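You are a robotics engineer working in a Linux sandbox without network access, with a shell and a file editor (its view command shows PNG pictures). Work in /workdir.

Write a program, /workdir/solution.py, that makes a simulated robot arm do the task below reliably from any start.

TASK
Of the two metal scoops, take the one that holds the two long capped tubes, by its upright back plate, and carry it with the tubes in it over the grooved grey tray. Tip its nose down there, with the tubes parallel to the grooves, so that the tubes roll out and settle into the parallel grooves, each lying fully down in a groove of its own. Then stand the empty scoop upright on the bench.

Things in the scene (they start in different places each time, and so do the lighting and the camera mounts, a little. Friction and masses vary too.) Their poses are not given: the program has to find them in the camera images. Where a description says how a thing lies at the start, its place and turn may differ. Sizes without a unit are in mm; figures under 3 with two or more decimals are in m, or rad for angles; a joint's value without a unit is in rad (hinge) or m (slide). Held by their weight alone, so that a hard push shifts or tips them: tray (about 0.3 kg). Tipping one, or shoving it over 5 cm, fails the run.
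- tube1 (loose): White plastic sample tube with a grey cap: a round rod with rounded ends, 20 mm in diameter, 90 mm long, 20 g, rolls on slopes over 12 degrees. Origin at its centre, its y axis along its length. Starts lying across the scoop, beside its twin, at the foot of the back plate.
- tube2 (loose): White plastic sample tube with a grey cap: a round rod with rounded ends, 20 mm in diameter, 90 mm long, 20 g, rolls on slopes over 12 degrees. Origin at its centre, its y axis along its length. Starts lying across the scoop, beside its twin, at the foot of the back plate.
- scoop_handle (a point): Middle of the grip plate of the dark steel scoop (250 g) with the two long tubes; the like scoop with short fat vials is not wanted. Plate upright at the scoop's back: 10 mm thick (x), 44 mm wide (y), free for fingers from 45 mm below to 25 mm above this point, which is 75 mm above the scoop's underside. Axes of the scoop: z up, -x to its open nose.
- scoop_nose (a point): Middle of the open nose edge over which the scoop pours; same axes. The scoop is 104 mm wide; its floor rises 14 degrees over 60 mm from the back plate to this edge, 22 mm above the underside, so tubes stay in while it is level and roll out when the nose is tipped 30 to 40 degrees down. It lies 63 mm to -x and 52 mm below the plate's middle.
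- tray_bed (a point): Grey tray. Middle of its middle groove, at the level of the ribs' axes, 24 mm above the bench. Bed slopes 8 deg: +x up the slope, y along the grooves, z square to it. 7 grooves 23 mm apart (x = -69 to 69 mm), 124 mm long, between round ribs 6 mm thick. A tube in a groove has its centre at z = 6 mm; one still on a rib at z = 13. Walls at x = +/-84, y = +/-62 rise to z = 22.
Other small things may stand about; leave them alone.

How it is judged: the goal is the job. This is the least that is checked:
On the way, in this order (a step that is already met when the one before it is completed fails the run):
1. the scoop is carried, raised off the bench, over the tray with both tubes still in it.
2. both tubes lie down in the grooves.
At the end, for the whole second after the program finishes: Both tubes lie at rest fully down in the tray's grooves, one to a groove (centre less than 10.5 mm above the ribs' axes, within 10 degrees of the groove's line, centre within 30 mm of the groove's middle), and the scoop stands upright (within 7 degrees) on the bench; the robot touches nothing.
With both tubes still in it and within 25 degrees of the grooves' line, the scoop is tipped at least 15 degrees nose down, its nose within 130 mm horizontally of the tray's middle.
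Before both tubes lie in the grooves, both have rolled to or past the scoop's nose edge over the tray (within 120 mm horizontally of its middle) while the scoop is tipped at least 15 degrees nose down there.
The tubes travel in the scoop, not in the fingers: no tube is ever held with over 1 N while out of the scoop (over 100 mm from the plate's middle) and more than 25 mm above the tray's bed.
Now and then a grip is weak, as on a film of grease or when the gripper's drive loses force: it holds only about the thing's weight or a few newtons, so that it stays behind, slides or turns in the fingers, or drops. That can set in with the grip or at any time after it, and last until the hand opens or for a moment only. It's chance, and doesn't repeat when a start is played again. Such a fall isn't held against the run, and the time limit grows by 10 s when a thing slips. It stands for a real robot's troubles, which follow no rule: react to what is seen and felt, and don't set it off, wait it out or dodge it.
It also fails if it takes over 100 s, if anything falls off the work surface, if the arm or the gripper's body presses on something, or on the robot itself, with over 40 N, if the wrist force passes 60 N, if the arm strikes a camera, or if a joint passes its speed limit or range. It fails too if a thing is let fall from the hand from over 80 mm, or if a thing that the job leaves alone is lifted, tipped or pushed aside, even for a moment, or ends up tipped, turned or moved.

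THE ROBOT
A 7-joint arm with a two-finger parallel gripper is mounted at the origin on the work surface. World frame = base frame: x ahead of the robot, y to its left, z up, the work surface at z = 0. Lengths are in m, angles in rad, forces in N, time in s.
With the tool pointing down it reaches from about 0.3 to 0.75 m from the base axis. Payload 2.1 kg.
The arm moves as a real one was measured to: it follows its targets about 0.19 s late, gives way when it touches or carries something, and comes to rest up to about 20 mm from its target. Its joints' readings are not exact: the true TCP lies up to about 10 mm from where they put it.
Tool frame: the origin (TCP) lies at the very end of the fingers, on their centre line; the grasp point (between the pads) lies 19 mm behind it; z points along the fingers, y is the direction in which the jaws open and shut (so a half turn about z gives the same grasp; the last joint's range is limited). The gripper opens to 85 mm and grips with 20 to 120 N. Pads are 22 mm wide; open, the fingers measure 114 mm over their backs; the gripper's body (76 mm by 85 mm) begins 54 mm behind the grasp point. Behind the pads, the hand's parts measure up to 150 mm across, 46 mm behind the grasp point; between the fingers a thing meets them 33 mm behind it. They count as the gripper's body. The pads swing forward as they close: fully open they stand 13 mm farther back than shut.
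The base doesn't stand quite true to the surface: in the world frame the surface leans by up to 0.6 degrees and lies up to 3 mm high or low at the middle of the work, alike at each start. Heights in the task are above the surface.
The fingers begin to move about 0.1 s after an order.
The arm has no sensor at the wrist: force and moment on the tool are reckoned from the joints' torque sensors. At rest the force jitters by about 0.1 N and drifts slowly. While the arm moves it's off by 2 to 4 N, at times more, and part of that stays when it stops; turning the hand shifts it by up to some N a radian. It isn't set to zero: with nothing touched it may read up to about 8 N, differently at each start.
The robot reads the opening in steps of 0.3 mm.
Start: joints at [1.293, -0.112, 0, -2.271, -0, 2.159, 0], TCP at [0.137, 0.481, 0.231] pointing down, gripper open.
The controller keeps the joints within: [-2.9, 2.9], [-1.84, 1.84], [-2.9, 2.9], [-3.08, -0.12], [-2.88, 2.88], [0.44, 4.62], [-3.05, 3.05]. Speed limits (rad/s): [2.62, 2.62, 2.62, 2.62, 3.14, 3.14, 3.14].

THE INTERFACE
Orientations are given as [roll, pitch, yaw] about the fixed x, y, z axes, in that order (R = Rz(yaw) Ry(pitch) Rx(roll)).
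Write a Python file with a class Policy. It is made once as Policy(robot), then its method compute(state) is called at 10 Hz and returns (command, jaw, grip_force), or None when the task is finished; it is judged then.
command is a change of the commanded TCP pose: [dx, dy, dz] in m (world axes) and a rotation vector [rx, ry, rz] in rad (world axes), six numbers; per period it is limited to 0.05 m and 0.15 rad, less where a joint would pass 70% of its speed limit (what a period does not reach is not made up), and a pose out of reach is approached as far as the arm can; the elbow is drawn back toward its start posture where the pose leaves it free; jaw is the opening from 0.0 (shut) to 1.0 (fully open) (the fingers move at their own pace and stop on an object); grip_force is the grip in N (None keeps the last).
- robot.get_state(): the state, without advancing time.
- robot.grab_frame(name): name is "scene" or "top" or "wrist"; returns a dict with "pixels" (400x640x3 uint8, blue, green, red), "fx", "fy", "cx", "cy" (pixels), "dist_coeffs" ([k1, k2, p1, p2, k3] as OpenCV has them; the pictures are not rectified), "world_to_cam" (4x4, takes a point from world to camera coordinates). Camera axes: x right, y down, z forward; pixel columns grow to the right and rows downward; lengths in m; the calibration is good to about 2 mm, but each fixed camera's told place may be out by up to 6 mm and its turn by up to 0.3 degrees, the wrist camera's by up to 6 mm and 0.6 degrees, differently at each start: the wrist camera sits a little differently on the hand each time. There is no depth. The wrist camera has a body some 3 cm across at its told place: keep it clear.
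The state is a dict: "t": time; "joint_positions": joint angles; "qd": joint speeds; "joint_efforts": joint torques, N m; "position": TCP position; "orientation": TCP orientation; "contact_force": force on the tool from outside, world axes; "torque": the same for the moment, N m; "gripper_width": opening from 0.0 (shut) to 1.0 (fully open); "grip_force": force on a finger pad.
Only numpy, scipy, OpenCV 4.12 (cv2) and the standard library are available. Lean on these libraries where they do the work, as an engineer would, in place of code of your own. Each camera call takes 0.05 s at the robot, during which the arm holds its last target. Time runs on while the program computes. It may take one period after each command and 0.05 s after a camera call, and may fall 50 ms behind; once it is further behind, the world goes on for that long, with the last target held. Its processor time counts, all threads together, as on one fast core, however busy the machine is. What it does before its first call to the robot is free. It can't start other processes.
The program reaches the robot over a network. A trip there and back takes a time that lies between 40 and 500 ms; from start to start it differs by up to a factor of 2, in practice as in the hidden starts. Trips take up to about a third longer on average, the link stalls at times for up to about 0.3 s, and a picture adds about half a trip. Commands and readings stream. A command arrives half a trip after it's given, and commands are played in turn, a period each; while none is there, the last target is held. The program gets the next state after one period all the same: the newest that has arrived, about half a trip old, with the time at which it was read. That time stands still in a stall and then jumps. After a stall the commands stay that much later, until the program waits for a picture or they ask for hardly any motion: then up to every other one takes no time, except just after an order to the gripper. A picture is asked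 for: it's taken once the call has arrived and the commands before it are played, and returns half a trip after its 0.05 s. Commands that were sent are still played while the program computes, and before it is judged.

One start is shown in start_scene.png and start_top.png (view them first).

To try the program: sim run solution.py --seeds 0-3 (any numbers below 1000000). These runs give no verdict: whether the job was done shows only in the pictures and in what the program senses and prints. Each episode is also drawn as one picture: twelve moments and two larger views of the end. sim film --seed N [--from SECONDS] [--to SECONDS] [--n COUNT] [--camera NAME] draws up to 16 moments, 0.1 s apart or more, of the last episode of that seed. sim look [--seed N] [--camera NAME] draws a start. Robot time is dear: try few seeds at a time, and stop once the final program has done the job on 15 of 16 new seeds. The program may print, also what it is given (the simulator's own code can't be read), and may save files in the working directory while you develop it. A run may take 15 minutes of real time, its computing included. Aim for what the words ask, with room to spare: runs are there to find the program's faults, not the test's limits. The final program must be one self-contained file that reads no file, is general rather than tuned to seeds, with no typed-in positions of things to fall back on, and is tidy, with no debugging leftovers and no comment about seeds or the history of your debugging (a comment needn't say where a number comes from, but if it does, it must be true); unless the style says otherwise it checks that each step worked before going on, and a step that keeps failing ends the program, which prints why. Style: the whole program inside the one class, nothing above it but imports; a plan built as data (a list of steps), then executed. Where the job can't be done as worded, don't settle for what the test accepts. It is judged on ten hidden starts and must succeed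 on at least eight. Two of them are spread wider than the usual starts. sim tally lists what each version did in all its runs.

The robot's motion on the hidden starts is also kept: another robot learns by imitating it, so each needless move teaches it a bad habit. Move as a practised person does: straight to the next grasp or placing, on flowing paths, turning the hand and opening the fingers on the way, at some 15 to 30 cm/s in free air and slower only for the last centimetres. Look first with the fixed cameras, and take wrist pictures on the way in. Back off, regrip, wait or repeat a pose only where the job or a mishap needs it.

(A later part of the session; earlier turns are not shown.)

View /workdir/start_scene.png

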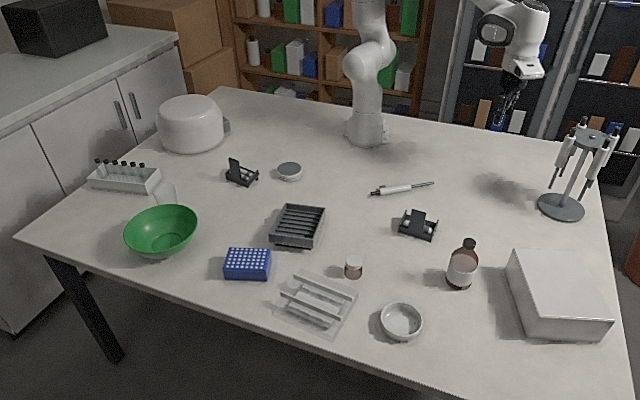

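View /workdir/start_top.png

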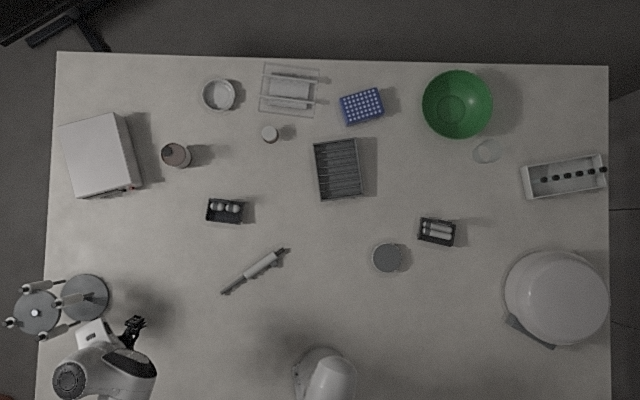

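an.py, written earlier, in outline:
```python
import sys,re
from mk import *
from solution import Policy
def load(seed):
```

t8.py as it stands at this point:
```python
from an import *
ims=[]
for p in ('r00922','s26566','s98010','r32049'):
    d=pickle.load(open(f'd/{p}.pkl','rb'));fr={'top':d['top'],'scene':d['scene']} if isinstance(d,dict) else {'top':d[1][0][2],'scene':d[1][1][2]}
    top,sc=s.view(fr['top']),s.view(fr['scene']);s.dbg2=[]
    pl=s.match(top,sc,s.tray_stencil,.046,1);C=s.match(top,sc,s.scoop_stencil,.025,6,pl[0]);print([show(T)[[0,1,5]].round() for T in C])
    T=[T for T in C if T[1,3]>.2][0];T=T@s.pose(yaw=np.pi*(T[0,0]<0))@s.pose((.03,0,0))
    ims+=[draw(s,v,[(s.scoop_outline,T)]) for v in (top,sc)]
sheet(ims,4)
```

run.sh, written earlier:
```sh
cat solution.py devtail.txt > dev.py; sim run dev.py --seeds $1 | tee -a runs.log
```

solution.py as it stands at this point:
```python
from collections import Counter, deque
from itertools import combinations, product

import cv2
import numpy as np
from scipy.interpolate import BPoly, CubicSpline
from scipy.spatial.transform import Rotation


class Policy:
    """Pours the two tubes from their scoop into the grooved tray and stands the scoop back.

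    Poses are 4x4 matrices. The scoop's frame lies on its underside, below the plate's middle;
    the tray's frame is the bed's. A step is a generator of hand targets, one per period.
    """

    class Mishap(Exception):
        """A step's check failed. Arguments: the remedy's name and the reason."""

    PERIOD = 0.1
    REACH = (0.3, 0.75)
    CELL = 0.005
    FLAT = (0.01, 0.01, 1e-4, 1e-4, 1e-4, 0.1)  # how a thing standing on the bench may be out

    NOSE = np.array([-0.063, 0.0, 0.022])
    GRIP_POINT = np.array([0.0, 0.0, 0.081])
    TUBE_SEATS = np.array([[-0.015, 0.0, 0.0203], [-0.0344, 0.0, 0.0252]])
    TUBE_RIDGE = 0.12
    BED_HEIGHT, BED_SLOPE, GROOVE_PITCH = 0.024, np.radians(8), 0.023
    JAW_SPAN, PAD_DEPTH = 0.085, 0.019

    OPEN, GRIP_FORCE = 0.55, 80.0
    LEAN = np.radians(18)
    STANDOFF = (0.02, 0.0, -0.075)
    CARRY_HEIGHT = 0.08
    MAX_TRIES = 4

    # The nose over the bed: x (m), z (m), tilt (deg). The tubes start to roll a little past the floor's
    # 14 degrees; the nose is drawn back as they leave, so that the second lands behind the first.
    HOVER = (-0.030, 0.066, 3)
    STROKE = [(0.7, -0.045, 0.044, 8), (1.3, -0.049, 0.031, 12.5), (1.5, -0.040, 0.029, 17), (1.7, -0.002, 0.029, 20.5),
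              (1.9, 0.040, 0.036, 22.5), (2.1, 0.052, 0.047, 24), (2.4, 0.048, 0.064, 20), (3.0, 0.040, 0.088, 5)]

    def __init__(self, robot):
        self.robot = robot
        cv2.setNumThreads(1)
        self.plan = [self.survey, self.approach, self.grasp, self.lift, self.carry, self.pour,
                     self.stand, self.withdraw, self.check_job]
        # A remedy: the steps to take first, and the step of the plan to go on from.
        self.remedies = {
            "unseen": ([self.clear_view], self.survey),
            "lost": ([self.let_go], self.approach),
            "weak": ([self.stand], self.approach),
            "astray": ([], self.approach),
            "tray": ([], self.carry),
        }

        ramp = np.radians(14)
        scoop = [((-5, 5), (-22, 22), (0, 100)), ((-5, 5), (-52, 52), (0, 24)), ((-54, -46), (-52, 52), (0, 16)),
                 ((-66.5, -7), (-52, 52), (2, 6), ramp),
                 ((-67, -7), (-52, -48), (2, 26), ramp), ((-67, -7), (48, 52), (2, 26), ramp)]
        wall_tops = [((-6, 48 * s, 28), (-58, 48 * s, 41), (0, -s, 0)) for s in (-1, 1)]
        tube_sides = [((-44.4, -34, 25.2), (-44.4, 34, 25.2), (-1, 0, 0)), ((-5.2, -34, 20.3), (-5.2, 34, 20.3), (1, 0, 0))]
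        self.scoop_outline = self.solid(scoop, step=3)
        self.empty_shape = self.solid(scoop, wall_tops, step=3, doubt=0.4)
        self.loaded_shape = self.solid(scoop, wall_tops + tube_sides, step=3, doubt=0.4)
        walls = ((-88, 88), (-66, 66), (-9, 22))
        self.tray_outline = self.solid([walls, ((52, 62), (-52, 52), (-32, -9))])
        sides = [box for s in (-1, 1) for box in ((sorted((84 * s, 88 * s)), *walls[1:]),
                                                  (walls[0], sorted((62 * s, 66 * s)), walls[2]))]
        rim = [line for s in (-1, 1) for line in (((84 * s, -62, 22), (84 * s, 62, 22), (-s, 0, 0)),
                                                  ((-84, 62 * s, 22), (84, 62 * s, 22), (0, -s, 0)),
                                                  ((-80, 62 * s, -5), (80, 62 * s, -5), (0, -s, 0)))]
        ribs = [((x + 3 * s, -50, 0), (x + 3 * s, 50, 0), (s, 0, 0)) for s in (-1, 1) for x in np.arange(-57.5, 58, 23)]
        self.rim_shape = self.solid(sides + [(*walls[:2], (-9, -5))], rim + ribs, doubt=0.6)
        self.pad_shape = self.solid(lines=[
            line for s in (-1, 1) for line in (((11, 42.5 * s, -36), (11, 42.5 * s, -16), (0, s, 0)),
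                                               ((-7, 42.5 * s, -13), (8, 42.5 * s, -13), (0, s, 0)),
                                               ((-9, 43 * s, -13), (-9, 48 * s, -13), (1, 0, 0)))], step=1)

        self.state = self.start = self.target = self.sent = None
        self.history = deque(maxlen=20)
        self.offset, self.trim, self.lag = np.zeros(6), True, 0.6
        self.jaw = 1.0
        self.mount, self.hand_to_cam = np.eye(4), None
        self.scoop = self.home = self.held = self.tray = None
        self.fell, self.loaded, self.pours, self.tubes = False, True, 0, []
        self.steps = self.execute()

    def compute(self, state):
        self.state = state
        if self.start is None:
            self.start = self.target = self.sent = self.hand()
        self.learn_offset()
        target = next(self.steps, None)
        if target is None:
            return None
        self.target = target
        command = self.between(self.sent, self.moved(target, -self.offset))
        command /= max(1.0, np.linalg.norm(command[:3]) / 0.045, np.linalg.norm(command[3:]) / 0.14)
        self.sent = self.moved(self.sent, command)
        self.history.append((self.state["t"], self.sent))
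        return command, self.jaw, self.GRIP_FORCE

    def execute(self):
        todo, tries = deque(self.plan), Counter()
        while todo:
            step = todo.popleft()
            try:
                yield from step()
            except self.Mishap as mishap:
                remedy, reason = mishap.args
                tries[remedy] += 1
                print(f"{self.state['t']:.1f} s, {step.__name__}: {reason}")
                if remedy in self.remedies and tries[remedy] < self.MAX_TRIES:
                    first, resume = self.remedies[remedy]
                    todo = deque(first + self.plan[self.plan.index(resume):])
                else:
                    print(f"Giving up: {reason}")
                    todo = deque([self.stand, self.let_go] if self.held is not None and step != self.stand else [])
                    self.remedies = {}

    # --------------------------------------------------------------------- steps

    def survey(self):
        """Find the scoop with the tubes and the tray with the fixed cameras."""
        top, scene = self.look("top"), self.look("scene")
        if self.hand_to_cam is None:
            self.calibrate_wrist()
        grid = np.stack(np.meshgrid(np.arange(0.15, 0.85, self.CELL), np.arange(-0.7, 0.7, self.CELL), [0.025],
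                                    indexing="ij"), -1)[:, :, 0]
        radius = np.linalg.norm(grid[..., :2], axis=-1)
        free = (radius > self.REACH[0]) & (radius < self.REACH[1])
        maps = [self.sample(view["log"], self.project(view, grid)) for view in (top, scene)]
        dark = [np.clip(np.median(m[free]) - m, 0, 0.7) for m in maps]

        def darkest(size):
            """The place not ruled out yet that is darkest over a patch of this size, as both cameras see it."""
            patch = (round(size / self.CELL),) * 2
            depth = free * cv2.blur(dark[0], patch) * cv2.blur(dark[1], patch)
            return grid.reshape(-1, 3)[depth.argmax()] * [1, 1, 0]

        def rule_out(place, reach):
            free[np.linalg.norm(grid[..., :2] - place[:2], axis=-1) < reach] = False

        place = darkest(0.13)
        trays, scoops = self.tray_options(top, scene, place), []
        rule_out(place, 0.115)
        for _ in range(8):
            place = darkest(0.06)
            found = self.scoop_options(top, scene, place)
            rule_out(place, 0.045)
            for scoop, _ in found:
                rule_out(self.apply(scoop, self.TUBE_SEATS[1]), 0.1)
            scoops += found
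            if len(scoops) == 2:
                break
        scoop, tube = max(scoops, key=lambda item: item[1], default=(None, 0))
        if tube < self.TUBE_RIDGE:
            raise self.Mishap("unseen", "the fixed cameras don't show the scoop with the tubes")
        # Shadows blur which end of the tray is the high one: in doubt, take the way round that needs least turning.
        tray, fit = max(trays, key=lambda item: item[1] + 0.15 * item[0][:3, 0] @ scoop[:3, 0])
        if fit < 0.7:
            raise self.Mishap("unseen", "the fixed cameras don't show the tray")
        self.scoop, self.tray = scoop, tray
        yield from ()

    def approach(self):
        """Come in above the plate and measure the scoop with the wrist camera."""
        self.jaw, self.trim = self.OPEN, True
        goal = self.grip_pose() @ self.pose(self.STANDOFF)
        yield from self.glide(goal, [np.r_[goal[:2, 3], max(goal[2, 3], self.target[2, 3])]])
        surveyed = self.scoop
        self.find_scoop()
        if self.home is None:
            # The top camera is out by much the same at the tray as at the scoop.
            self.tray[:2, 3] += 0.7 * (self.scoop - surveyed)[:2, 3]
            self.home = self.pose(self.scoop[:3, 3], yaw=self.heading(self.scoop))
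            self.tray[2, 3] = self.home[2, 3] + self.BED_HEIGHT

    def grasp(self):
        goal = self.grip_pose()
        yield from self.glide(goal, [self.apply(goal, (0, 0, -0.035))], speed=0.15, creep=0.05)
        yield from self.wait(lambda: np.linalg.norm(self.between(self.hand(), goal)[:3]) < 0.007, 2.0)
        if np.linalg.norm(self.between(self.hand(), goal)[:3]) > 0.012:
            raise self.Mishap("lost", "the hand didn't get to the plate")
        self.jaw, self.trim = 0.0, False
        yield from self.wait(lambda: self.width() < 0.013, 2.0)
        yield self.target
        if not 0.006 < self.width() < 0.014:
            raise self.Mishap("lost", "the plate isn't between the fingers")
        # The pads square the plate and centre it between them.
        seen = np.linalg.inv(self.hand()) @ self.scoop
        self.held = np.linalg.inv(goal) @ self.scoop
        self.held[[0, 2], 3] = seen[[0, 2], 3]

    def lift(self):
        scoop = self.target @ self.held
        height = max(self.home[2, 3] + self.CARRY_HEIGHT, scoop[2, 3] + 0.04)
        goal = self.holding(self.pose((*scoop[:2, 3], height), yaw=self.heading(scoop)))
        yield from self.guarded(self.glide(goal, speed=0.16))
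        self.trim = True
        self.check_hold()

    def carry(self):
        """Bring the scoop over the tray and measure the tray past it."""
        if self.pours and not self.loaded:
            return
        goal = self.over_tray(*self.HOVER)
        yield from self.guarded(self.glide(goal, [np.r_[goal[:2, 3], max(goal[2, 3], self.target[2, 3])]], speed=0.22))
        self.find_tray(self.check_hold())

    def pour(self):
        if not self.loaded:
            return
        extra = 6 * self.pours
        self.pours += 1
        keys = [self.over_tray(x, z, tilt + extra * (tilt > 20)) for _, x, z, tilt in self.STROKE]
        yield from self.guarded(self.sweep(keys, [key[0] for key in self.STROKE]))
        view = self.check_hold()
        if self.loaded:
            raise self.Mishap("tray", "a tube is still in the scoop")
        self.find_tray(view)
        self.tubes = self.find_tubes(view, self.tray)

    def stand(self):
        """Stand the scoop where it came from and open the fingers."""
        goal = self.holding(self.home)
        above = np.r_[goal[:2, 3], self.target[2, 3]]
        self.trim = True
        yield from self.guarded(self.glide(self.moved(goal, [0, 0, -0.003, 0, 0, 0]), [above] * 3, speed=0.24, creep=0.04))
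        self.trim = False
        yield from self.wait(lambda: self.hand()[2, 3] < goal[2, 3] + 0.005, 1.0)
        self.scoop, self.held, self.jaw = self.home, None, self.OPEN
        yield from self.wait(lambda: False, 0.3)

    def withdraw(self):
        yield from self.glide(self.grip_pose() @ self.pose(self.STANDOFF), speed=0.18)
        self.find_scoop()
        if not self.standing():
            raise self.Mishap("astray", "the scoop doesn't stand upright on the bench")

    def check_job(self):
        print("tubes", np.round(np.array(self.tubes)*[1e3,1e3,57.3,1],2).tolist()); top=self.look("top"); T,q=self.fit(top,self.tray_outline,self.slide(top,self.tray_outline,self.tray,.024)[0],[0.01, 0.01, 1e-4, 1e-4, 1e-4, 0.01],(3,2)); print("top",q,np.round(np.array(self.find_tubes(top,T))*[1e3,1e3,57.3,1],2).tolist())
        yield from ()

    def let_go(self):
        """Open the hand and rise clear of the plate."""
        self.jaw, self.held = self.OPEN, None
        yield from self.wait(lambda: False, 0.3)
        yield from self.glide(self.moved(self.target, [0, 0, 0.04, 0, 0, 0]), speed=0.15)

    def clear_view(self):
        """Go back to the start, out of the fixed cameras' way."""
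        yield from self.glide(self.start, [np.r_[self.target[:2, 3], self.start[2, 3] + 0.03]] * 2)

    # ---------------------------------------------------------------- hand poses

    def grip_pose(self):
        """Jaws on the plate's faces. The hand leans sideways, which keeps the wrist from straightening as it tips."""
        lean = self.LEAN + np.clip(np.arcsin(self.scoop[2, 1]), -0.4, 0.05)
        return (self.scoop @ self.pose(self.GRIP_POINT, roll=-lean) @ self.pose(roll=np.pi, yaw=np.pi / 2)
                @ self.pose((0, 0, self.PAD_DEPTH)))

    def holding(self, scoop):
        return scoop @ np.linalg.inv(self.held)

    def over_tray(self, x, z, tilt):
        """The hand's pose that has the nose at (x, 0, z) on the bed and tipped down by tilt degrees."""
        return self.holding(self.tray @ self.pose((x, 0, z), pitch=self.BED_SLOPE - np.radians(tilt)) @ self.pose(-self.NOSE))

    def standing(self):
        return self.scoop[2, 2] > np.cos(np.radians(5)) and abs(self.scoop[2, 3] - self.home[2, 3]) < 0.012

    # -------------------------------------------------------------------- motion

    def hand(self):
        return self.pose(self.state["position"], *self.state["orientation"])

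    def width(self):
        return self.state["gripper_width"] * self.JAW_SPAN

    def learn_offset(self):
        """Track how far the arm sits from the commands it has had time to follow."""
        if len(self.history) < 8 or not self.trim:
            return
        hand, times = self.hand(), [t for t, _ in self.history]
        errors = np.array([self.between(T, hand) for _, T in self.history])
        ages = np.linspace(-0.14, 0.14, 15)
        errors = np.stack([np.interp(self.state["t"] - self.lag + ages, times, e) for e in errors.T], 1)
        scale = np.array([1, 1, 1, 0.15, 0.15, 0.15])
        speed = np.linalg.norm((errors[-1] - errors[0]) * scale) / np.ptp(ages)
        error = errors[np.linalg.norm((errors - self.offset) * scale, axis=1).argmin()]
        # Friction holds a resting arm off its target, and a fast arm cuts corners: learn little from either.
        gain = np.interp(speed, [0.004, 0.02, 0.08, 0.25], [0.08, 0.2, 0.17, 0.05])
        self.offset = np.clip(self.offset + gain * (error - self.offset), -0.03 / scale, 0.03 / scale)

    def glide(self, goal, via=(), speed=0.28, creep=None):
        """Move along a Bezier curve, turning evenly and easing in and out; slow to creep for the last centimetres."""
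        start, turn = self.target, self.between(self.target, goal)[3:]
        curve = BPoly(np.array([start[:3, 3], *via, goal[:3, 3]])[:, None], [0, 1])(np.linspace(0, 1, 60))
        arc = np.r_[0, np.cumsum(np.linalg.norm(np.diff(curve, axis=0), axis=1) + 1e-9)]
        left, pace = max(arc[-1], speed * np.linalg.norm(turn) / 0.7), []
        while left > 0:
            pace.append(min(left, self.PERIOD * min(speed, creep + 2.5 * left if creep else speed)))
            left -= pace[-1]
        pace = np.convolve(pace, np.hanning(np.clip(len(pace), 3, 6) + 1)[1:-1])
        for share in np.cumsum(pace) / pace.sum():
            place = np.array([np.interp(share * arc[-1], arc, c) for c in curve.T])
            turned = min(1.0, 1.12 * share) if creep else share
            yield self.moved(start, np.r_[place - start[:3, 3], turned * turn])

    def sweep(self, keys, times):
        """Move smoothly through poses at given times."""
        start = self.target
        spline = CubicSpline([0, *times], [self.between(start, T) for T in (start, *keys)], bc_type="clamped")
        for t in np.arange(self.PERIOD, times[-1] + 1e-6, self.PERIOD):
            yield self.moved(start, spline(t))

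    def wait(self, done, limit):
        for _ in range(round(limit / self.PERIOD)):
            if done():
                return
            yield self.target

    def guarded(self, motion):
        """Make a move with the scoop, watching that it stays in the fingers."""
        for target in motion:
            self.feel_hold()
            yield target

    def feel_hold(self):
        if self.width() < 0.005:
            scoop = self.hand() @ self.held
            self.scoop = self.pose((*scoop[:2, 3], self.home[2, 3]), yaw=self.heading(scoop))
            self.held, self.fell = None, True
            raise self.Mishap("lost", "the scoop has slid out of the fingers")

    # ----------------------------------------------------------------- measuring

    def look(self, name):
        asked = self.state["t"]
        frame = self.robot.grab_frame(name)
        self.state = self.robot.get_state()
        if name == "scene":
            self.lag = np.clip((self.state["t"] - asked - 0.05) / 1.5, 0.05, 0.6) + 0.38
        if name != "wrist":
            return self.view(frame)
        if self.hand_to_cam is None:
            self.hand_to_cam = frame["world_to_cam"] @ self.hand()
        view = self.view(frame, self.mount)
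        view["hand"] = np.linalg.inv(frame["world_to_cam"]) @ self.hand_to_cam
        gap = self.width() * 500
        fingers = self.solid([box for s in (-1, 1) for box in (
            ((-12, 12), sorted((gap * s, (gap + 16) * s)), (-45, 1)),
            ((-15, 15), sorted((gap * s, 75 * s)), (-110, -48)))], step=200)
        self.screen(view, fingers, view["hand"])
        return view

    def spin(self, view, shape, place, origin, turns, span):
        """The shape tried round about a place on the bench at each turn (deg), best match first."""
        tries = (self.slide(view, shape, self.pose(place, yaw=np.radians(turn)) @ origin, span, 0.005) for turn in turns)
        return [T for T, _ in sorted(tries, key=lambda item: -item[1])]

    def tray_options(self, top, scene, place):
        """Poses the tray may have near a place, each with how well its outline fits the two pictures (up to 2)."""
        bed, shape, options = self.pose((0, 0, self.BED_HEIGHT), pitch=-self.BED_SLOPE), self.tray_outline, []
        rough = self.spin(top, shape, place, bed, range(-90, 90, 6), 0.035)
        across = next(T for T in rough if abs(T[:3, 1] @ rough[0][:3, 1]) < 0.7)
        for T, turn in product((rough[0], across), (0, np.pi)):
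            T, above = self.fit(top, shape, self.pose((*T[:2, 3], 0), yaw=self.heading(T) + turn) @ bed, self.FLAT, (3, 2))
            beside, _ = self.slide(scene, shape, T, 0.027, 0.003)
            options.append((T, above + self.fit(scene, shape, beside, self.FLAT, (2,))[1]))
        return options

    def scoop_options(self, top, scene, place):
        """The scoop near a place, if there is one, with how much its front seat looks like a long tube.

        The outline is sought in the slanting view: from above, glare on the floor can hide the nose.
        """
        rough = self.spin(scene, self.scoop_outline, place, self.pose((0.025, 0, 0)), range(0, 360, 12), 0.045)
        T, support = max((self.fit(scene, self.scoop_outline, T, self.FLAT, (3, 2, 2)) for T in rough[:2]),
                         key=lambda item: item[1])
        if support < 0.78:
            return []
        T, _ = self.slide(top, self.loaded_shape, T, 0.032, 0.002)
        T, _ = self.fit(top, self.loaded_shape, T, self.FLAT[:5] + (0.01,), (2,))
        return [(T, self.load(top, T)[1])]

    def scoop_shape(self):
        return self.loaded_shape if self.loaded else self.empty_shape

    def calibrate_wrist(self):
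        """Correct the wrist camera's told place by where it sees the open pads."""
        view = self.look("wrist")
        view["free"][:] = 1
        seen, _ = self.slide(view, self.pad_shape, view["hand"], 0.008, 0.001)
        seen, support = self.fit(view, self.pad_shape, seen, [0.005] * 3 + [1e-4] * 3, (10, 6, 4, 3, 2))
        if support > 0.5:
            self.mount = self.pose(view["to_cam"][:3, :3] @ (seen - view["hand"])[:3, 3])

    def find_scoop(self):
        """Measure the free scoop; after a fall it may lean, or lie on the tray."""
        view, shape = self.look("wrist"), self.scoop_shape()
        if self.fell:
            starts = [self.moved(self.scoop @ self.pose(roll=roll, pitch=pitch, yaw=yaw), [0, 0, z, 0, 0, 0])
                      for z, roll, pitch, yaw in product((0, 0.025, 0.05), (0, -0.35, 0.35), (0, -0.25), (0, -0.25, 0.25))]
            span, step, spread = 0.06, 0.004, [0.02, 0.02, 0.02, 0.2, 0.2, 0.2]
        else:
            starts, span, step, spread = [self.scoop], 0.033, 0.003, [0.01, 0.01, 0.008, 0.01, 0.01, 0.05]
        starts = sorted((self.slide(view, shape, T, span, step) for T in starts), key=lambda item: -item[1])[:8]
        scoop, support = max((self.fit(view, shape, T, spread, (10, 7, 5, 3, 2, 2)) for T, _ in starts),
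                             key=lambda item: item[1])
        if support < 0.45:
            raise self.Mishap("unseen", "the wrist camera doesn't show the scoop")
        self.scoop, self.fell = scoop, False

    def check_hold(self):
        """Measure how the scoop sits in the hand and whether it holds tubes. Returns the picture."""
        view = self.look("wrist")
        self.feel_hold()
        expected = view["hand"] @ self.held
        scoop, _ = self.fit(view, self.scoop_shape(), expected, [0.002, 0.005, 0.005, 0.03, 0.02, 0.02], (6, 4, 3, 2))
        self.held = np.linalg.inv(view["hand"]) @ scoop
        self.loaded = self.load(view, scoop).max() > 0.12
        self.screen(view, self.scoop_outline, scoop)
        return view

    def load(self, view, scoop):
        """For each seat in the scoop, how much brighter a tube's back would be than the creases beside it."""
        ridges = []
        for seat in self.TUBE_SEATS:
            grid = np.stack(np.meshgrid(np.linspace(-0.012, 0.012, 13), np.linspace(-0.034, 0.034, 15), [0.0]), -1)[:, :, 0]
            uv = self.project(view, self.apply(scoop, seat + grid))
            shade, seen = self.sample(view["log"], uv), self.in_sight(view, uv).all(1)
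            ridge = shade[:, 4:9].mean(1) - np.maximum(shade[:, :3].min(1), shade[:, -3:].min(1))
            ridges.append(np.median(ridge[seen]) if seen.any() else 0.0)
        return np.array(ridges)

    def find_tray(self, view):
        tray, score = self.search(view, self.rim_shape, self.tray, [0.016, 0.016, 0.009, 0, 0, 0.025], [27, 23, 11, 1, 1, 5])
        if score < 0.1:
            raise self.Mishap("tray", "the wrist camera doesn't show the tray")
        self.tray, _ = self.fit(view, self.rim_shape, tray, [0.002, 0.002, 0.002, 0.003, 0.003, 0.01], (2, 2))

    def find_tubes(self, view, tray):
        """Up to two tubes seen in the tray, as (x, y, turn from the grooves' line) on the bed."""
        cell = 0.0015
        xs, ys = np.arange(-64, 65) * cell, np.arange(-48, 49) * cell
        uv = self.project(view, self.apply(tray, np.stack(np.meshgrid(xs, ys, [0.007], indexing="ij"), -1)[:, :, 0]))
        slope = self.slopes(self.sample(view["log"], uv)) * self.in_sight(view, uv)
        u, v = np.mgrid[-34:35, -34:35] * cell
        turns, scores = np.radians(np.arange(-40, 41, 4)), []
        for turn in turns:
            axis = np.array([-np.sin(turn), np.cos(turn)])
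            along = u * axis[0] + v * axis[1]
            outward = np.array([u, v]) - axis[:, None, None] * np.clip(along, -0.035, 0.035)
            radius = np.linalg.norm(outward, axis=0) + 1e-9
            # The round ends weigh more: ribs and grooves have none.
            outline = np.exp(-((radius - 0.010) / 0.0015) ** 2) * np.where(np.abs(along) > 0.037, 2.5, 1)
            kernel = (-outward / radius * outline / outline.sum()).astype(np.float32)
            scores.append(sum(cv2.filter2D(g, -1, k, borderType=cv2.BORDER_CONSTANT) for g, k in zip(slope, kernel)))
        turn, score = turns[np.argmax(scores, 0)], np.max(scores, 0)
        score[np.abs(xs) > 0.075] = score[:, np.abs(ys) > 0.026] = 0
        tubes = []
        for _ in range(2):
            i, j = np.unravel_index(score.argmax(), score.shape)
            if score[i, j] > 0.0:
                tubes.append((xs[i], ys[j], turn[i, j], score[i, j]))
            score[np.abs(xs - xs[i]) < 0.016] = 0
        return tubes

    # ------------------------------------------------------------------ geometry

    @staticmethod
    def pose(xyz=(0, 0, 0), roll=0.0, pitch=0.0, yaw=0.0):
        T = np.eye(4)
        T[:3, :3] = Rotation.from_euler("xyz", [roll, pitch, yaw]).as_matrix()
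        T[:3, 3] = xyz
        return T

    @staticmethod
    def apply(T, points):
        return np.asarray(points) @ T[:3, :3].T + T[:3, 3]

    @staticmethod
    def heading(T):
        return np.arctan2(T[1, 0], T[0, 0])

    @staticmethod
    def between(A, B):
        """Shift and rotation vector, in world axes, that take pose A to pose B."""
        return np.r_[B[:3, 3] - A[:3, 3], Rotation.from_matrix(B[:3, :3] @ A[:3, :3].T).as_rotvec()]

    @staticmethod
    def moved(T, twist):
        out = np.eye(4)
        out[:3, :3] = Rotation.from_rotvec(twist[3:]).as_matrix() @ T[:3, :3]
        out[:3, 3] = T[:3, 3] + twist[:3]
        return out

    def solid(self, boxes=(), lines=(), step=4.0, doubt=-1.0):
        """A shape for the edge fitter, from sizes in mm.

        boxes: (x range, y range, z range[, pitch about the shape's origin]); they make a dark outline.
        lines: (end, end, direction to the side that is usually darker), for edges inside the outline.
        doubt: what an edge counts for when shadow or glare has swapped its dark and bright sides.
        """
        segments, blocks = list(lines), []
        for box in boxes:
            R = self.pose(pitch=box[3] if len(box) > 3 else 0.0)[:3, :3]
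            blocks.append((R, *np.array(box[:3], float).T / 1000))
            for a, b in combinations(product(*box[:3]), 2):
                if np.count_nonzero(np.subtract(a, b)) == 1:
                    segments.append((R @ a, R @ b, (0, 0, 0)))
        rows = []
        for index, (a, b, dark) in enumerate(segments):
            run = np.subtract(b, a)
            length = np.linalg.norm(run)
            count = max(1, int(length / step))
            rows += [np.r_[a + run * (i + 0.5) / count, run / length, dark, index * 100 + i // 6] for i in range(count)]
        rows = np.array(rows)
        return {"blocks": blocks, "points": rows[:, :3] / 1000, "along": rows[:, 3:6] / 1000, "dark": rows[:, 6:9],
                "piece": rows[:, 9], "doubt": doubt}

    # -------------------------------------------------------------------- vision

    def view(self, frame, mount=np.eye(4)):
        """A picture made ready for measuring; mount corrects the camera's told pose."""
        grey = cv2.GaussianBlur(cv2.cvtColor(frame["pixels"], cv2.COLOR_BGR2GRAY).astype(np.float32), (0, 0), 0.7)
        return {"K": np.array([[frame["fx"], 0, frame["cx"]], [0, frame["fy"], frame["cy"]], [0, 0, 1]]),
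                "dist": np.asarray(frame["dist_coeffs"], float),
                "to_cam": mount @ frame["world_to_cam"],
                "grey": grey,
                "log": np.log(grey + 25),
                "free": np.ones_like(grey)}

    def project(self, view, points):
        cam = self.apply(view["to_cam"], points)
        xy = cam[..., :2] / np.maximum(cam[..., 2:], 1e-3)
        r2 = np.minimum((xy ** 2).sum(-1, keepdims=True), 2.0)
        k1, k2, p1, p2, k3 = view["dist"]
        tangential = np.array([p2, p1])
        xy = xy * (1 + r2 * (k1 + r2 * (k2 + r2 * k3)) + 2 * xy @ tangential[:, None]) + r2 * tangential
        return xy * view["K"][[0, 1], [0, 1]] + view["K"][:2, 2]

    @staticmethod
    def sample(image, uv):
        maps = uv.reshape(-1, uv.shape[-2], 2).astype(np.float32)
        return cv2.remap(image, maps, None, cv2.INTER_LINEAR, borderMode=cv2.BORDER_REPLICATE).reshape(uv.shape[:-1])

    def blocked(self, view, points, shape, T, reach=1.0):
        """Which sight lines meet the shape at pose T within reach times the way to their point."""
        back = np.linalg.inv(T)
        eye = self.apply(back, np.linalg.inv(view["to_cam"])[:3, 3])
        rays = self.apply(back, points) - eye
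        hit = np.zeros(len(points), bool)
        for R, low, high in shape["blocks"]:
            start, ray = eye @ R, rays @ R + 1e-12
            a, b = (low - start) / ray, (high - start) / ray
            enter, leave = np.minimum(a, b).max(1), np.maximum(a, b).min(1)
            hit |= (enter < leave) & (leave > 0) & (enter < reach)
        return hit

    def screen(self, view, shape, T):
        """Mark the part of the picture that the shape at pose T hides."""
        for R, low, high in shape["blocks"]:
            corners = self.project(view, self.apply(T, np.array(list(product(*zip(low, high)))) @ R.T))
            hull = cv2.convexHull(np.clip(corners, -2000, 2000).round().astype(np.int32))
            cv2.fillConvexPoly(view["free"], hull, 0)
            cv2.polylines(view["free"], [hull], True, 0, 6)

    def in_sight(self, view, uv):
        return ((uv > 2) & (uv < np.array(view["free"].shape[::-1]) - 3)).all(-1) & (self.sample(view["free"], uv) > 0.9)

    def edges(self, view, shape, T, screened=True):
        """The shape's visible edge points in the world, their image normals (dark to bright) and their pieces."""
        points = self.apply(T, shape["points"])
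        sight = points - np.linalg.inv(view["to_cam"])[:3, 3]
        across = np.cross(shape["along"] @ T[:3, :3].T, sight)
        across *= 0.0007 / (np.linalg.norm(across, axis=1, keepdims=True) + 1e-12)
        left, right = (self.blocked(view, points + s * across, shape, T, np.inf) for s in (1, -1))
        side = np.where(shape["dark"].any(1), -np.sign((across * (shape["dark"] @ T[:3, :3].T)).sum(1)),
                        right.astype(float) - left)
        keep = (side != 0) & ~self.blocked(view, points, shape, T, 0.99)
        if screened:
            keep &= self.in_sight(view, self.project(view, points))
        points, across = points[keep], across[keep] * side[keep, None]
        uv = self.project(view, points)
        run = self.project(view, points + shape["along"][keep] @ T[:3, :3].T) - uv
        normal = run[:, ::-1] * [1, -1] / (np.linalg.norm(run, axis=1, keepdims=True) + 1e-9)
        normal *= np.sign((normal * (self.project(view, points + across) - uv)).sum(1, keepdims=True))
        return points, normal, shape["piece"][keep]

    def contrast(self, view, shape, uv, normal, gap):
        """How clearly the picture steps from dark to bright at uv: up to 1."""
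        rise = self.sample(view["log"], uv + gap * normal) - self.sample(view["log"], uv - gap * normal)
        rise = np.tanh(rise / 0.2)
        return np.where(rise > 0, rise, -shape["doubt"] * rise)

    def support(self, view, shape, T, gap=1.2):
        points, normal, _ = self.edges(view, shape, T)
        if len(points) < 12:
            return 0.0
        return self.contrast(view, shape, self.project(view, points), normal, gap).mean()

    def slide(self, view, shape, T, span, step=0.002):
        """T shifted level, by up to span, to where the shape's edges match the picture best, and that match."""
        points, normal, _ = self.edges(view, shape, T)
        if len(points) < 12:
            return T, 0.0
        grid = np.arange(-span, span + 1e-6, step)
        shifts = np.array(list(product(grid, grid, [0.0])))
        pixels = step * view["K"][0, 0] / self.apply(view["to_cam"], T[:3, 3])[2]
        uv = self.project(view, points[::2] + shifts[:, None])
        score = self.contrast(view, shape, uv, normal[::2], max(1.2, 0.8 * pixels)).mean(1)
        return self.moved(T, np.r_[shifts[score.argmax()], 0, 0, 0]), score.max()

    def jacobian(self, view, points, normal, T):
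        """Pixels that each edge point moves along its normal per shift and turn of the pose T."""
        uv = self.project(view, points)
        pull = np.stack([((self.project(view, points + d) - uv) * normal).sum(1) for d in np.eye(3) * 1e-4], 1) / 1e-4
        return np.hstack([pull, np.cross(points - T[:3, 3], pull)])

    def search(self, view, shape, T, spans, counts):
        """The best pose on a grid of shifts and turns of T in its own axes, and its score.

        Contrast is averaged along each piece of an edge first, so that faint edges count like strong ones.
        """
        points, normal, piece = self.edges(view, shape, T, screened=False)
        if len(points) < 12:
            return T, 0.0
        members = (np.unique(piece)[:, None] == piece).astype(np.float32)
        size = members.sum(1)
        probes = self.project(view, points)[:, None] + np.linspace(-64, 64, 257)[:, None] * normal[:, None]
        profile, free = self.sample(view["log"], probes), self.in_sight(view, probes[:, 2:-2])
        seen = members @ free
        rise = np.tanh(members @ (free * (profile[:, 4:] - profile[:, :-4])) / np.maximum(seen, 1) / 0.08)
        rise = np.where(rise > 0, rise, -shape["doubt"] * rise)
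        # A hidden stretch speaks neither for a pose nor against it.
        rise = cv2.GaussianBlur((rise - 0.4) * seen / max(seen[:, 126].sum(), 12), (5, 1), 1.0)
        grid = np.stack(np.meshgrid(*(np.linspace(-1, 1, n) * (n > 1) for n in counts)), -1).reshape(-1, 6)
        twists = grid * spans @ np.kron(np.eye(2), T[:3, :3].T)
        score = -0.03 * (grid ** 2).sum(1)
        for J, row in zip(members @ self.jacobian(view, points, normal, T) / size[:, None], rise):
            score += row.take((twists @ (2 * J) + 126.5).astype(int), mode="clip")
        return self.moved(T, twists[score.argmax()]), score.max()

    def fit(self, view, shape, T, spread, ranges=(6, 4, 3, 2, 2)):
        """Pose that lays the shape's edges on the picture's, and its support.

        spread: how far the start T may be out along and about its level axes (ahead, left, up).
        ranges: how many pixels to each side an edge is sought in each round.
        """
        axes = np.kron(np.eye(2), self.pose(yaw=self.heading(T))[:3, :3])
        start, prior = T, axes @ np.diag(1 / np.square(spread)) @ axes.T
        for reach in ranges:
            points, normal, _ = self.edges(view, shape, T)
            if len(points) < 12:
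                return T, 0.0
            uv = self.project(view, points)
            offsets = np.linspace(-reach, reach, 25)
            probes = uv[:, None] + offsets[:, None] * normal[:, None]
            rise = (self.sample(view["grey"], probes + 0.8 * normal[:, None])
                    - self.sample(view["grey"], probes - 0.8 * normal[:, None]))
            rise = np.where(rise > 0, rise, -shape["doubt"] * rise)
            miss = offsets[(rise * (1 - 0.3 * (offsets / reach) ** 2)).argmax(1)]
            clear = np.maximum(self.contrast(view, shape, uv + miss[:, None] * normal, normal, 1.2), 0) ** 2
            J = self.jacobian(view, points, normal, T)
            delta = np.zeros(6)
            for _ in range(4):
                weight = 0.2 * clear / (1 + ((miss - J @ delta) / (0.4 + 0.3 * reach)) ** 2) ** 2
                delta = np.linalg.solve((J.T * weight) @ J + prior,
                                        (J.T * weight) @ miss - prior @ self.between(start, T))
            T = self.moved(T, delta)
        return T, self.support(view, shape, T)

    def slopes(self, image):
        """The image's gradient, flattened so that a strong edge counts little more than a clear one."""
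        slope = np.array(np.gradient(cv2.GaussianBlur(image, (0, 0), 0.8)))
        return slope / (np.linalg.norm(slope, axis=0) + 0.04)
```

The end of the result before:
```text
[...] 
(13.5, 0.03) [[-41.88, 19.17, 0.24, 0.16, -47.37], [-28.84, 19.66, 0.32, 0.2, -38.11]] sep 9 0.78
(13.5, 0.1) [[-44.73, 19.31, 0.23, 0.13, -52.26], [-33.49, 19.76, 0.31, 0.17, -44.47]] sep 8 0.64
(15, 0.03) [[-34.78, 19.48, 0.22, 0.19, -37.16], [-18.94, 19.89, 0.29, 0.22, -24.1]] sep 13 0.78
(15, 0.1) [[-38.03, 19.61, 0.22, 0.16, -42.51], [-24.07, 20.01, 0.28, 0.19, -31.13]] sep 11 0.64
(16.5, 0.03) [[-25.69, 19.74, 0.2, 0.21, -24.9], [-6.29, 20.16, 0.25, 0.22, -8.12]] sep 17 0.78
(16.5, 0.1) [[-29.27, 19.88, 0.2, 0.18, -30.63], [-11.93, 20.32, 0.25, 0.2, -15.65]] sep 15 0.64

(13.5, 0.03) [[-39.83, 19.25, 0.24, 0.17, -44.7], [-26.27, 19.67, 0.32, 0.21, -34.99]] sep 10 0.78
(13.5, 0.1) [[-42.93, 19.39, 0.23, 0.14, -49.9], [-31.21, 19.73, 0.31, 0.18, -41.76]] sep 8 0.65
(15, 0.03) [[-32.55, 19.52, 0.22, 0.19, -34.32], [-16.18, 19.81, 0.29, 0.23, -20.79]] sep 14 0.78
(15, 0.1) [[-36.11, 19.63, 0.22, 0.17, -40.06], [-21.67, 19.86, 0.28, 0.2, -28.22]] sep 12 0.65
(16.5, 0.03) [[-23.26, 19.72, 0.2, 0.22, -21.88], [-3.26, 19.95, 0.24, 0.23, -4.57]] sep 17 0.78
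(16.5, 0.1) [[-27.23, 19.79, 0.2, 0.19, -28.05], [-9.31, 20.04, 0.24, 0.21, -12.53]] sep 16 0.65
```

```bash
cd /workdir && cat > t8.py <<'E'
from an import *
for seed in [0,5,6,7,8,10,11,12,13,14,15]:
    L,F,fits=load(seed);print('seed',seed)
    for fi,(n,k,f) in enumerate(F):
        if n!='wrist' or k==0: continue
        v=getview(L,F,fits,fi);c=[x for x in fits if x[0]==fi and x[1] in('loaded_shape','empty_shape')]
        x=max(c,key=lambda x:x[4]);print('  ',L[k-1]['step'],'%.2f'%x[4],s.load(v,x[3]),end='')
    print()
    g=np.array([(l['st']['t'],l['st']['grip_force'],l['st']['gripper_width']*85) for l in L if l['held'] is not None]);print('   ',g[:5,1].round(),np.sort(g[5:,1])[:6].round(),g[:,1].max().round())
E
python3 t8.py; grep -e "tubes" -e "top " runs.log | tail -30
```

```text
seed 0
    tubes []
    tubes []
    tubes []
    tubes []
    tubes []
    tubes [[-3.0, -24.0, -4.0, 0.5], [-25.5, 3.0, 0.0, 0.48]]
    top 0.32773244 [[-24.0, 10.5, 0.0, 0.64], [1.5, 4.5, 0.0, 0.5]]
    tubes [[-24.0, 6.0, 0.0, 0.53], [-70.5, 16.5, 0.0, 0.45]]
    top 0.9057295 [[-22.5, 6.0, 0.0, 0.72], [-67.5, 16.5, 0.0, 0.71]]
    tubes [[-69.0, 4.5, 0.0, 0.55], [-1.5, 1.5, 0.0, 0.42]]
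    top 0.43170595 [[6.0, 6.0, 0.0, 0.79], [-63.0, 10.5, 0.0, 0.78]]
    tubes [[-24.0, -9.0, 0.0, 0.49], [-1.5, -12.0, 0.0, 0.35]]
    top 0.53127056 [[-21.0, -4.5, 0.0, 0.68], [4.5, -9.0, 0.0, 0.65]]
    tubes [[-24.0, 0.0, 0.0, 0.52], [1.5, -6.0, -4.0, 0.31]]
    top 0.46573856 [[-19.5, 6.0, 0.0, 0.77], [6.0, -1.5, 0.0, 0.71]]
    tubes [[-46.5, -10.5, 0.0, 0.62], [-3.0, -6.0, 0.0, 0.42]]
    top 0.5552571 [[4.5, -3.0, 0.0, 0.71], [-42.0, -6.0, 0.0, 0.7]]
Traceback (most recent call last):
  File "/workdir/t8.py", line 7, in <module>
    x=max(c,key=lambda x:x[4]);print('  ',L[k-1]['step'],'%.2f'%x[4],s.load(v,x[3]),end='')
ValueError: max() iterable argument is empty
```

```bash
cd /workdir && sed -i "s/        x=max(c,/        if not c: continue\n        x=max(c,/" t8.py && python3 t8.py; grep -e "tubes" -e "top " runs.log | head -20
```

```text
seed 0

    [80. 80. 80. 80. 80.] [80. 80. 80. 80. 80. 80.] 86.0
seed 5
   approach/glide 0.88 [0.3  0.44]   lift/guarded 0.92 [0.03 0.49]   carry/guarded 0.73 [0.23 0.48]   pour/guarded 0.62 [-0.09 -0.11]   withdraw/glide 0.85 [-0.12 -0.01]
    [79. 79. 79. 79. 79.] [78. 78. 78. 78. 78. 78.] 84.0
seed 6
   approach/glide 0.89 [0.51 0.55]   lift/guarded 0.79 [0.4  0.44]   carry/guarded 0.58 [0.43 0.45]   pour/guarded 0.65 [-0.03 -0.  ]   withdraw/glide 0.71 [0.01 0.01]
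    [80. 80. 80. 80. 80.] [80. 80. 80. 80. 80. 80.] 84.0
seed 7
   approach/glide 0.84 [0.44 0.46]   lift/guarded 0.93 [0.42 0.44]   carry/guarded 0.72 [0.41 0.43]   pour/guarded 0.54 [-0.02 -0.  ]   withdraw/glide 0.73 [-0. -0.]
    [81. 80. 81. 81. 81.] [80. 80. 80. 80. 80. 80.] 85.0
seed 8
   approach/glide 0.95 [0.52 0.5 ]   lift/guarded 0.89 [0.39 0.38]   carry/guarded 0.80 [0.33 0.37]   pour/guarded 0.76 [-0.08  0.03]   withdraw/glide 0.75 [-0.02  0.01]
    [80. 80. 80. 80. 80.] [79. 79. 79. 79. 79. 79.] 84.0
seed 10
   approach/glide 0.86 [0.25 0.35]   lift/guarded 0.93 [0.1  0.35]   carry/guarded 0.61 [0.35 0.4 ]   pour/guarded 0.50 [-0.03  0.01]   withdraw/glide 0.80 [-0.15 -0.01]
    [80. 80. 80. 80. 80.] [42. 79. 79. 79. 79. 79.] 85.0
seed 11
   approach/glide 0.85 [0.43 0.44]   lift/guarded 0.89 [0.4  0.45]   carry/guarded 0.61 [0.41 0.44]   pour/guarded 0.73 [-0.08 -0.01]   withdraw/glide 0.88 [-0.06 -0.01]
    [80. 80. 34. 34. 34.] [34. 34. 34. 34. 34. 34.] 80.0
seed 12
   approach/glide 0.85 [0.3  0.53]   lift/guarded 0.95 [0.31 0.5 ]   carry/guarded 0.63 [0.33 0.44]   pour/guarded 0.80 [-0.11 -0.19]   withdraw/glide 0.84 [ 0.03 -0.05]
    [80. 80. 80. 80. 80.] [41. 79. 79. 79. 80. 80.] 86.0
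seed 13
   approach/glide 0.85 [0.29 0.37]   lift/guarded 0.92 [0.29 0.39]   carry/guarded 0.69 [0.12 0.38]   pour/guarded 0.68 [-0.13 -0.03]   withdraw/glide 0.90 [-0.01 -0.02]
    [80. 80. 80. 80. 80.] [79. 79. 79. 79. 79. 79.] 84.0
seed 14
   approach/glide 0.59 [0.18 0.46]   lift/guarded 0.86 [0.26 0.26]   carry/guarded 0.72 [0.26 0.32]   pour/guarded 0.68 [-0.05 -0.11]   withdraw/glide 0.53 [-0.19 -0.01]
    [79. 79. 79. 79. 79.] [78. 78. 78. 78. 78. 78.] 83.0
seed 15
   approach/glide 0.79 [0.27 0.43]   lift/guarded 0.90 [0.32 0.38]   carry/guarded 0.66 [0.29 0.4 ]   pour/guarded 0.62 [-0.06 -0.09]   withdraw/glide 0.77 [-0.18 -0.03]
    [80. 80. 80. 80. 80.] [79. 79. 79. 79. 79. 79.] 86.0
    tubes []
    tubes []
    tubes []
    tubes []
    tubes []
    tubes [[-3.0, -24.0, -4.0, 0.5], [-25.5, 3.0, 0.0, 0.48]]
    top 0.32773244 [[-24.0, 10.5, 0.0, 0.64], [1.5, 4.5, 0.0, 0.5]]
    tubes [[-24.0, 6.0, 0.0, 0.53], [-70.5, 16.5, 0.0, 0.45]]
    top 0.9057295 [[-22.5, 6.0, 0.0, 0.72], [-67.5, 16.5, 0.0, 0.71]]
    tubes [[-69.0, 4.5, 0.0, 0.55], [-1.5, 1.5, 0.0, 0.42]]
    top 0.43170595 [[6.0, 6.0, 0.0, 0.79], [-63.0, 10.5, 0.0, 0.78]]
    tubes [[-24.0, -9.0, 0.0, 0.49], [-1.5, -12.0, 0.0, 0.35]]
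    top 0.53127056 [[-21.0, -4.5, 0.0, 0.68], [4.5, -9.0, 0.0, 0.65]]
    tubes [[-24.0, 0.0, 0.0, 0.52], [1.5, -6.0, -4.0, 0.31]]
    top 0.46573856 [[-19.5, 6.0, 0.0, 0.77], [6.0, -1.5, 0.0, 0.71]]
    tubes [[-46.5, -10.5, 0.0, 0.62], [-3.0, -6.0, 0.0, 0.42]]
    top 0.5552571 [[4.5, -3.0, 0.0, 0.71], [-42.0, -6.0, 0.0, 0.7]]
```

```bash
cd /workdir && python3 - <<'E'
t=open('solution.py').read()
def rep(a,b):
    global t
    assert t.count(a)==1,a
    t=t.replace(a,b)
def block(a,b,new):
    global t
    i=t.index(a);j=t.index(b,i);t=t[:i]+new+t[j:]
rep("np.arange(0.15, 0.85, self.CELL), np.arange(-0.7, 0.7, self.CELL)","np.arange(0.2, 0.85, self.CELL), np.arange(-0.65, 0.65, self.CELL)")
rep("for _ in range(8):\n            place","for _ in range(12):\n            place")
block("        self.plan = [","        ramp =",'''        # The plan: each step, and what makes it needless when the plan is taken up again after a mishap.
        self.plan = [(self.survey, None),
                     (self.approach, None),
                     (self.grasp, self.parked),
                     (self.lift, self.parked),
                     (self.carry, self.poured),
                     (self.pour, self.poured),
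                     (self.stand, self.parked),
                     (self.withdraw, None),
                     (self.check_tubes, None)]
        # A remedy: the steps to take first, and the step of the plan to go on from.
        self.remedies = {
            "unseen": ([self.clear_view], self.survey),
            "no tray": ([self.stand, self.let_go, self.clear_view], self.survey),
            "lost": ([self.let_go], self.approach),
            "weak": ([self.stand], self.approach),
            "askew": ([], self.grasp),
            "stuck": ([], self.carry),
            "hidden": ([self.clear_view], self.check_tubes),
        }

''')
rep("        self.fell, self.loaded, self.pours, self.tubes = False, True, 0, []\n","        self.surveyed, self.fell, self.slipped, self.weak_since = False, False, False, None\n        self.loaded, self.pours = True, 0\n")
block("    def execute(self):","    # ------------------------------------------------------------------ "[:20],'''    def execute(self):
        todo, tries, hopeless = deque(self.plan), Counter(), False
        while todo:
            step, needless = todo.popleft()
            try:
                if not (needless and needless()):
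                    yield from step()
            except self.Mishap as mishap:
                remedy, reason = mishap.args
                print(f"{self.state['t']:.1f} s, {step.__name__}: {reason}")
                tries[remedy] += 1
                if hopeless:
                    return
                if remedy in self.remedies and tries[remedy] < self.MAX_TRIES:
                    first, resume = self.remedies[remedy]
                    rest = self.plan[[entry[0] for entry in self.plan].index(resume):]
                else:
                    print(f"Giving up: {reason}")
                    first, rest, hopeless = [self.stand, self.let_go] if self.held is not None else [], [], True
                todo = deque([(step, None) for step in first] + rest)

    def poured(self):
        return self.pours > 0 and not self.loaded

    def parked(self):
        return self.poured() and self.held is None and self.standing()

    def standing(self):
        return self.scoop[2, 2] > np.cos(np.radians(5)) and abs(self.scoop[2, 3] - self.home[2, 3]) < 0.012

''')
block("    def standing(self):\n        return self.scoop[2, 2] > np.cos(np.radians(5)) and abs(self.scoop[2, 3] - self.home[2, 3]) < 0.012\n\n    # -------------------------------------------------------------------- motion","    # -------------------------------------------------------------------- motion","")
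block("        scoop, tube = max(scoops","        # Shadows",'''        if self.poured():
            scoops.sort(key=lambda item: np.linalg.norm((item[0] - self.scoop)[:3, 3]))
        else:
            scoops = sorted((item for item in scoops if item[1] > self.TUBE_RIDGE), key=lambda item: -item[1])
        if not scoops:
            raise self.Mishap("unseen", "the fixed cameras don't show the scoop")
        scoop = scoops[0][0]
''')
rep("        self.scoop, self.tray = scoop, tray\n","        self.scoop, self.tray, self.surveyed, self.fell = scoop, tray, True, False\n")
block("        surveyed = self.scoop","    def grasp",'''        expected = self.scoop
        self.find_scoop()
        if self.surveyed:
            self.home, self.surveyed = self.pose(self.scoop[:3, 3], yaw=self.heading(self.scoop)), False
            # The top camera is out by much the same at the tray as at the scoop.
            self.tray[:2, 3] += 0.7 * (self.scoop - expected)[:2, 3]
            self.tray[2, 3] = self.home[2, 3] + self.BED_HEIGHT
        if not self.loaded and not self.pours:
            raise self.Mishap("unseen", "there are no tubes in the scoop")

''')
rep('''        self.held[[0, 2], 3] = seen[[0, 2], 3]
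''','''        self.held[[0, 2], 3] = seen[[0, 2], 3]
        self.slipped, self.weak_since = False, None
''')
rep('''        yield from self.guarded(self.glide(goal, speed=0.16))
''','''        yield from self.guarded(self.glide(goal, speed=0.16), np.inf)
''')
block("        if self.pours and not self.loaded:\n            return\n","    def let_go",'''        goal = self.over_tray(*self.HOVER)
        above = np.r_[goal[:2, 3], max(goal[2, 3], self.target[2, 3])]
        yield from self.guarded(self.glide(goal, [above], speed=0.22), np.inf)
        self.find_tray(self.check_hold())

    def pour(self):
        """Tip the nose down over the grooves; further if the tubes stayed in before."""
        keys = [self.over_tray(x, z, tilt + 6 * self.pours * (tilt > 20)) for _, x, z, tilt in self.STROKE]
        self.pours += 1
        yield from self.guarded(self.sweep(keys, [key[0] for key in self.STROKE]), self.STROKE[1][0] - 0.2)
        self.check_hold()
        if self.loaded:
            raise self.Mishap("stuck", "a tube is still in the scoop")

    def stand(self):
        """Stand the scoop where it came from and open the fingers."""
        goal, here = self.holding(self.home), self.target[:3, 3]
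        clear = goal[2, 3] + min(self.CARRY_HEIGHT + 0.01, np.linalg.norm((goal[:3, 3] - here)[:2]))
        rise = [np.r_[here[:2], clear]] * 2 if here[2] < clear - 0.02 else []
        via = rise + [np.r_[goal[:2, 3], max(clear, here[2])]] * 3
        self.trim = True
        yield from self.guarded(self.glide(self.moved(goal, [0, 0, -0.003, 0, 0, 0]), via, speed=0.24, creep=0.04))
        self.trim = False
        yield from self.wait(lambda: self.hand()[2, 3] < goal[2, 3] + 0.005, 1.0)
        self.scoop, self.held, self.jaw = self.home, None, self.OPEN
        yield from self.wait(lambda: False, 0.3)

    def withdraw(self):
        yield from self.glide(self.grip_pose() @ self.pose(self.STANDOFF), speed=0.18)
        self.find_scoop()
        if not self.standing():
            raise self.Mishap("askew", "the scoop doesn't stand upright on the bench")

    def check_tubes(self):
        """See from above that the tubes lie along the grooves, a whole number of grooves apart."""
        top = self.look("top")
        tray, _ = self.slide(top, self.tray_outline, self.tray, 0.024)
        tubes = self.find_tubes(top, tray)
        if len(tubes) < 2:
            raise self.Mishap("hidden", "the top camera doesn't show two tubes in the tray")
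        places, turns = np.transpose(tubes)
        apart = np.ptp(places) / self.GROOVE_PITCH
        if np.abs(turns).max() > np.radians(9) or abs(apart - round(apart)) > 0.25:
            raise self.Mishap("none", "a tube doesn't lie down in a groove")
        print(f"Done: the tubes lie in the tray, {round(apart)} groove(s) apart, and the scoop stands on the bench.")
        yield from ()

''')
block("    def guarded(self","    # ----------------------------------------------------------------- measuring",'''    def guarded(self, motion, wary=0.0):
        """Make a move with the scoop, feeling the grip. A grip that stays weak breaks off the first wary seconds."""
        for count, target in enumerate(motion):
            if self.feel_hold() > 0.25 and count * self.PERIOD < wary:
                raise self.Mishap("weak", "the grip has gone weak")
            yield target

    def feel_hold(self):
        """For how long the pads have pressed too lightly."""
        if self.width() < 0.005:
            scoop = self.hand() @ self.held
            self.scoop = self.pose((*scoop[:2, 3], self.home[2, 3]), yaw=self.heading(scoop))
            self.held, self.fell = None, True
            raise self.Mishap("lost", "the scoop has slid out of the fingers")
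        if self.state["grip_force"] > 0.7 * self.GRIP_FORCE:
            self.weak_since = None
            return 0.0
        self.slipped, self.weak_since = True, self.weak_since or self.state["t"]
        return self.state["t"] - self.weak_since

''')
rep("        self.scoop, self.fell = scoop, False\n","        self.scoop, self.fell = scoop, False\n        self.loaded = self.load(view, scoop).max() > self.TUBE_RIDGE\n")
block("        expected = view[\"hand\"] @ self.held","        self.screen(view, self.scoop_outline",'''        starts, spread = [view["hand"] @ self.held], [0.002, 0.005, 0.005, 0.03, 0.02, 0.02]
        if self.slipped:
            starts = [starts[0] @ self.pose(self.GRIP_POINT, roll=roll) @ self.pose(-self.GRIP_POINT - (0, 0, slid))
                      for slid, roll in product((0, 0.01, 0.02, 0.03), (0, -0.12, 0.12))]
        scoop, _ = max((self.fit(view, self.scoop_shape(), T, spread, (6, 4, 3, 2)) for T in starts), key=lambda item: item[1])
        self.held, self.slipped = np.linalg.inv(view["hand"]) @ scoop, False
        self.loaded = self.load(view, scoop).max() > self.TUBE_RIDGE
        if not self.loaded and not self.pours:
            raise self.Mishap("none", "the tubes have left the scoop too early")
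        if self.loaded and self.apply(np.linalg.inv(self.held), (0, 0, -self.PAD_DEPTH))[2] > self.GRIP_POINT[2] + 0.013:
            raise self.Mishap("weak", "the plate has slid down in the fingers")
''')
rep('raise self.Mishap("tray", "the wrist','raise self.Mishap("no tray", "the wrist')
rep("as (x, y, turn from the grooves' line) on the bed.","as (x on the bed, turn from the grooves' line).")
rep("if score[i, j] > 0.0:\n                tubes.append((xs[i], ys[j], turn[i, j], score[i, j]))","if score[i, j] > 0.43:\n                tubes.append((xs[i], turn[i, j]))")
open('solution.py','w').write(t)
E
sed -i "/def load(s,view,T)/,+1d" devtail.txt
python3 -c "
from solution import Policy; Policy(None)"; sed -n 95,150p solution.py; sh run.sh 9 | grep -v drawn;  sh run.sh 16 | grep -v drawn
```

```text
        self.mount, self.hand_to_cam = np.eye(4), None
        self.scoop = self.home = self.held = self.tray = None
        self.surveyed, self.fell, self.slipped, self.weak_since = False, False, False, None
        self.loaded, self.pours = True, 0
        self.steps = self.execute()

    def compute(self, state):
        self.state = state
        if self.start is None:
            self.start = self.target = self.sent = self.hand()
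        self.learn_offset()
        target = next(self.steps, None)
        if target is None:
            return None
        self.target = target
        command = self.between(self.sent, self.moved(target, -self.offset))
        command /= max(1.0, np.linalg.norm(command[:3]) / 0.045, np.linalg.norm(command[3:]) / 0.14)
        self.sent = self.moved(self.sent, command)
        self.history.append((self.state["t"], self.sent))
        return command, self.jaw, self.GRIP_FORCE

    def execute(self):
        todo, tries, hopeless = deque(self.plan), Counter(), False
        while todo:
            step, needless = todo.popleft()
            try:
                if not (needless and needless()):
                    yield from step()
            except self.Mishap as mishap:
                remedy, reason = mishap.args
                print(f"{self.state['t']:.1f} s, {step.__name__}: {reason}")
                tries[remedy] += 1
                if hopeless:
                    return
                if remedy in self.remedies and tries[remedy] < self.MAX_TRIES:
                    first, resume = self.remedies[remedy]
                    rest = self.plan[[entry[0] for entry in self.plan].index(resume):]
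                else:
                    print(f"Giving up: {reason}")
                    first, rest, hopeless = [self.stand, self.let_go] if self.held is not None else [], [], True
                todo = deque([(step, None) for step in first] + rest)

    def poured(self):
        return self.pours > 0 and not self.loaded

    def parked(self):
        return self.poured() and self.held is None and self.standing()

    def standing(self):
        return self.scoop[2, 2] > np.cos(np.radians(5)) and abs(self.scoop[2, 3] - self.home[2, 3]) < 0.012

    # --------------------------------------------------------------------- steps

    def survey(self):
        """Find the scoop with the tubes and the tray with the fixed cameras."""
        top, scene = self.look("top"), self.look("scene")
seed 9: ran (29.07 s, 0.83 s of it while the program computed)
  peaks (forces smoothed over 0.04 s; joint_speed as a share of its limit): {'wrist_N': 14.4, 'joint_speed': 0.29}
  printed:
    8.3 s, lift: the grip has gone weak
    Done: the tubes lie in the tray, 1 groove(s) apart, and the scoop stands on the bench.
    LOG 00922
1 run
seed 16: ran (23.27 s, 0.92 s of it while the program computed)
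  peaks (forces smoothed over 0.04 s; joint_speed as a share of its limit): {'wrist_N': 6.51, 'joint_speed': 0.38}
  printed:
    Done: the tubes lie in the tray, 1 groove(s) apart, and the scoop stands on the bench.
    LOG 70222
1 run
```

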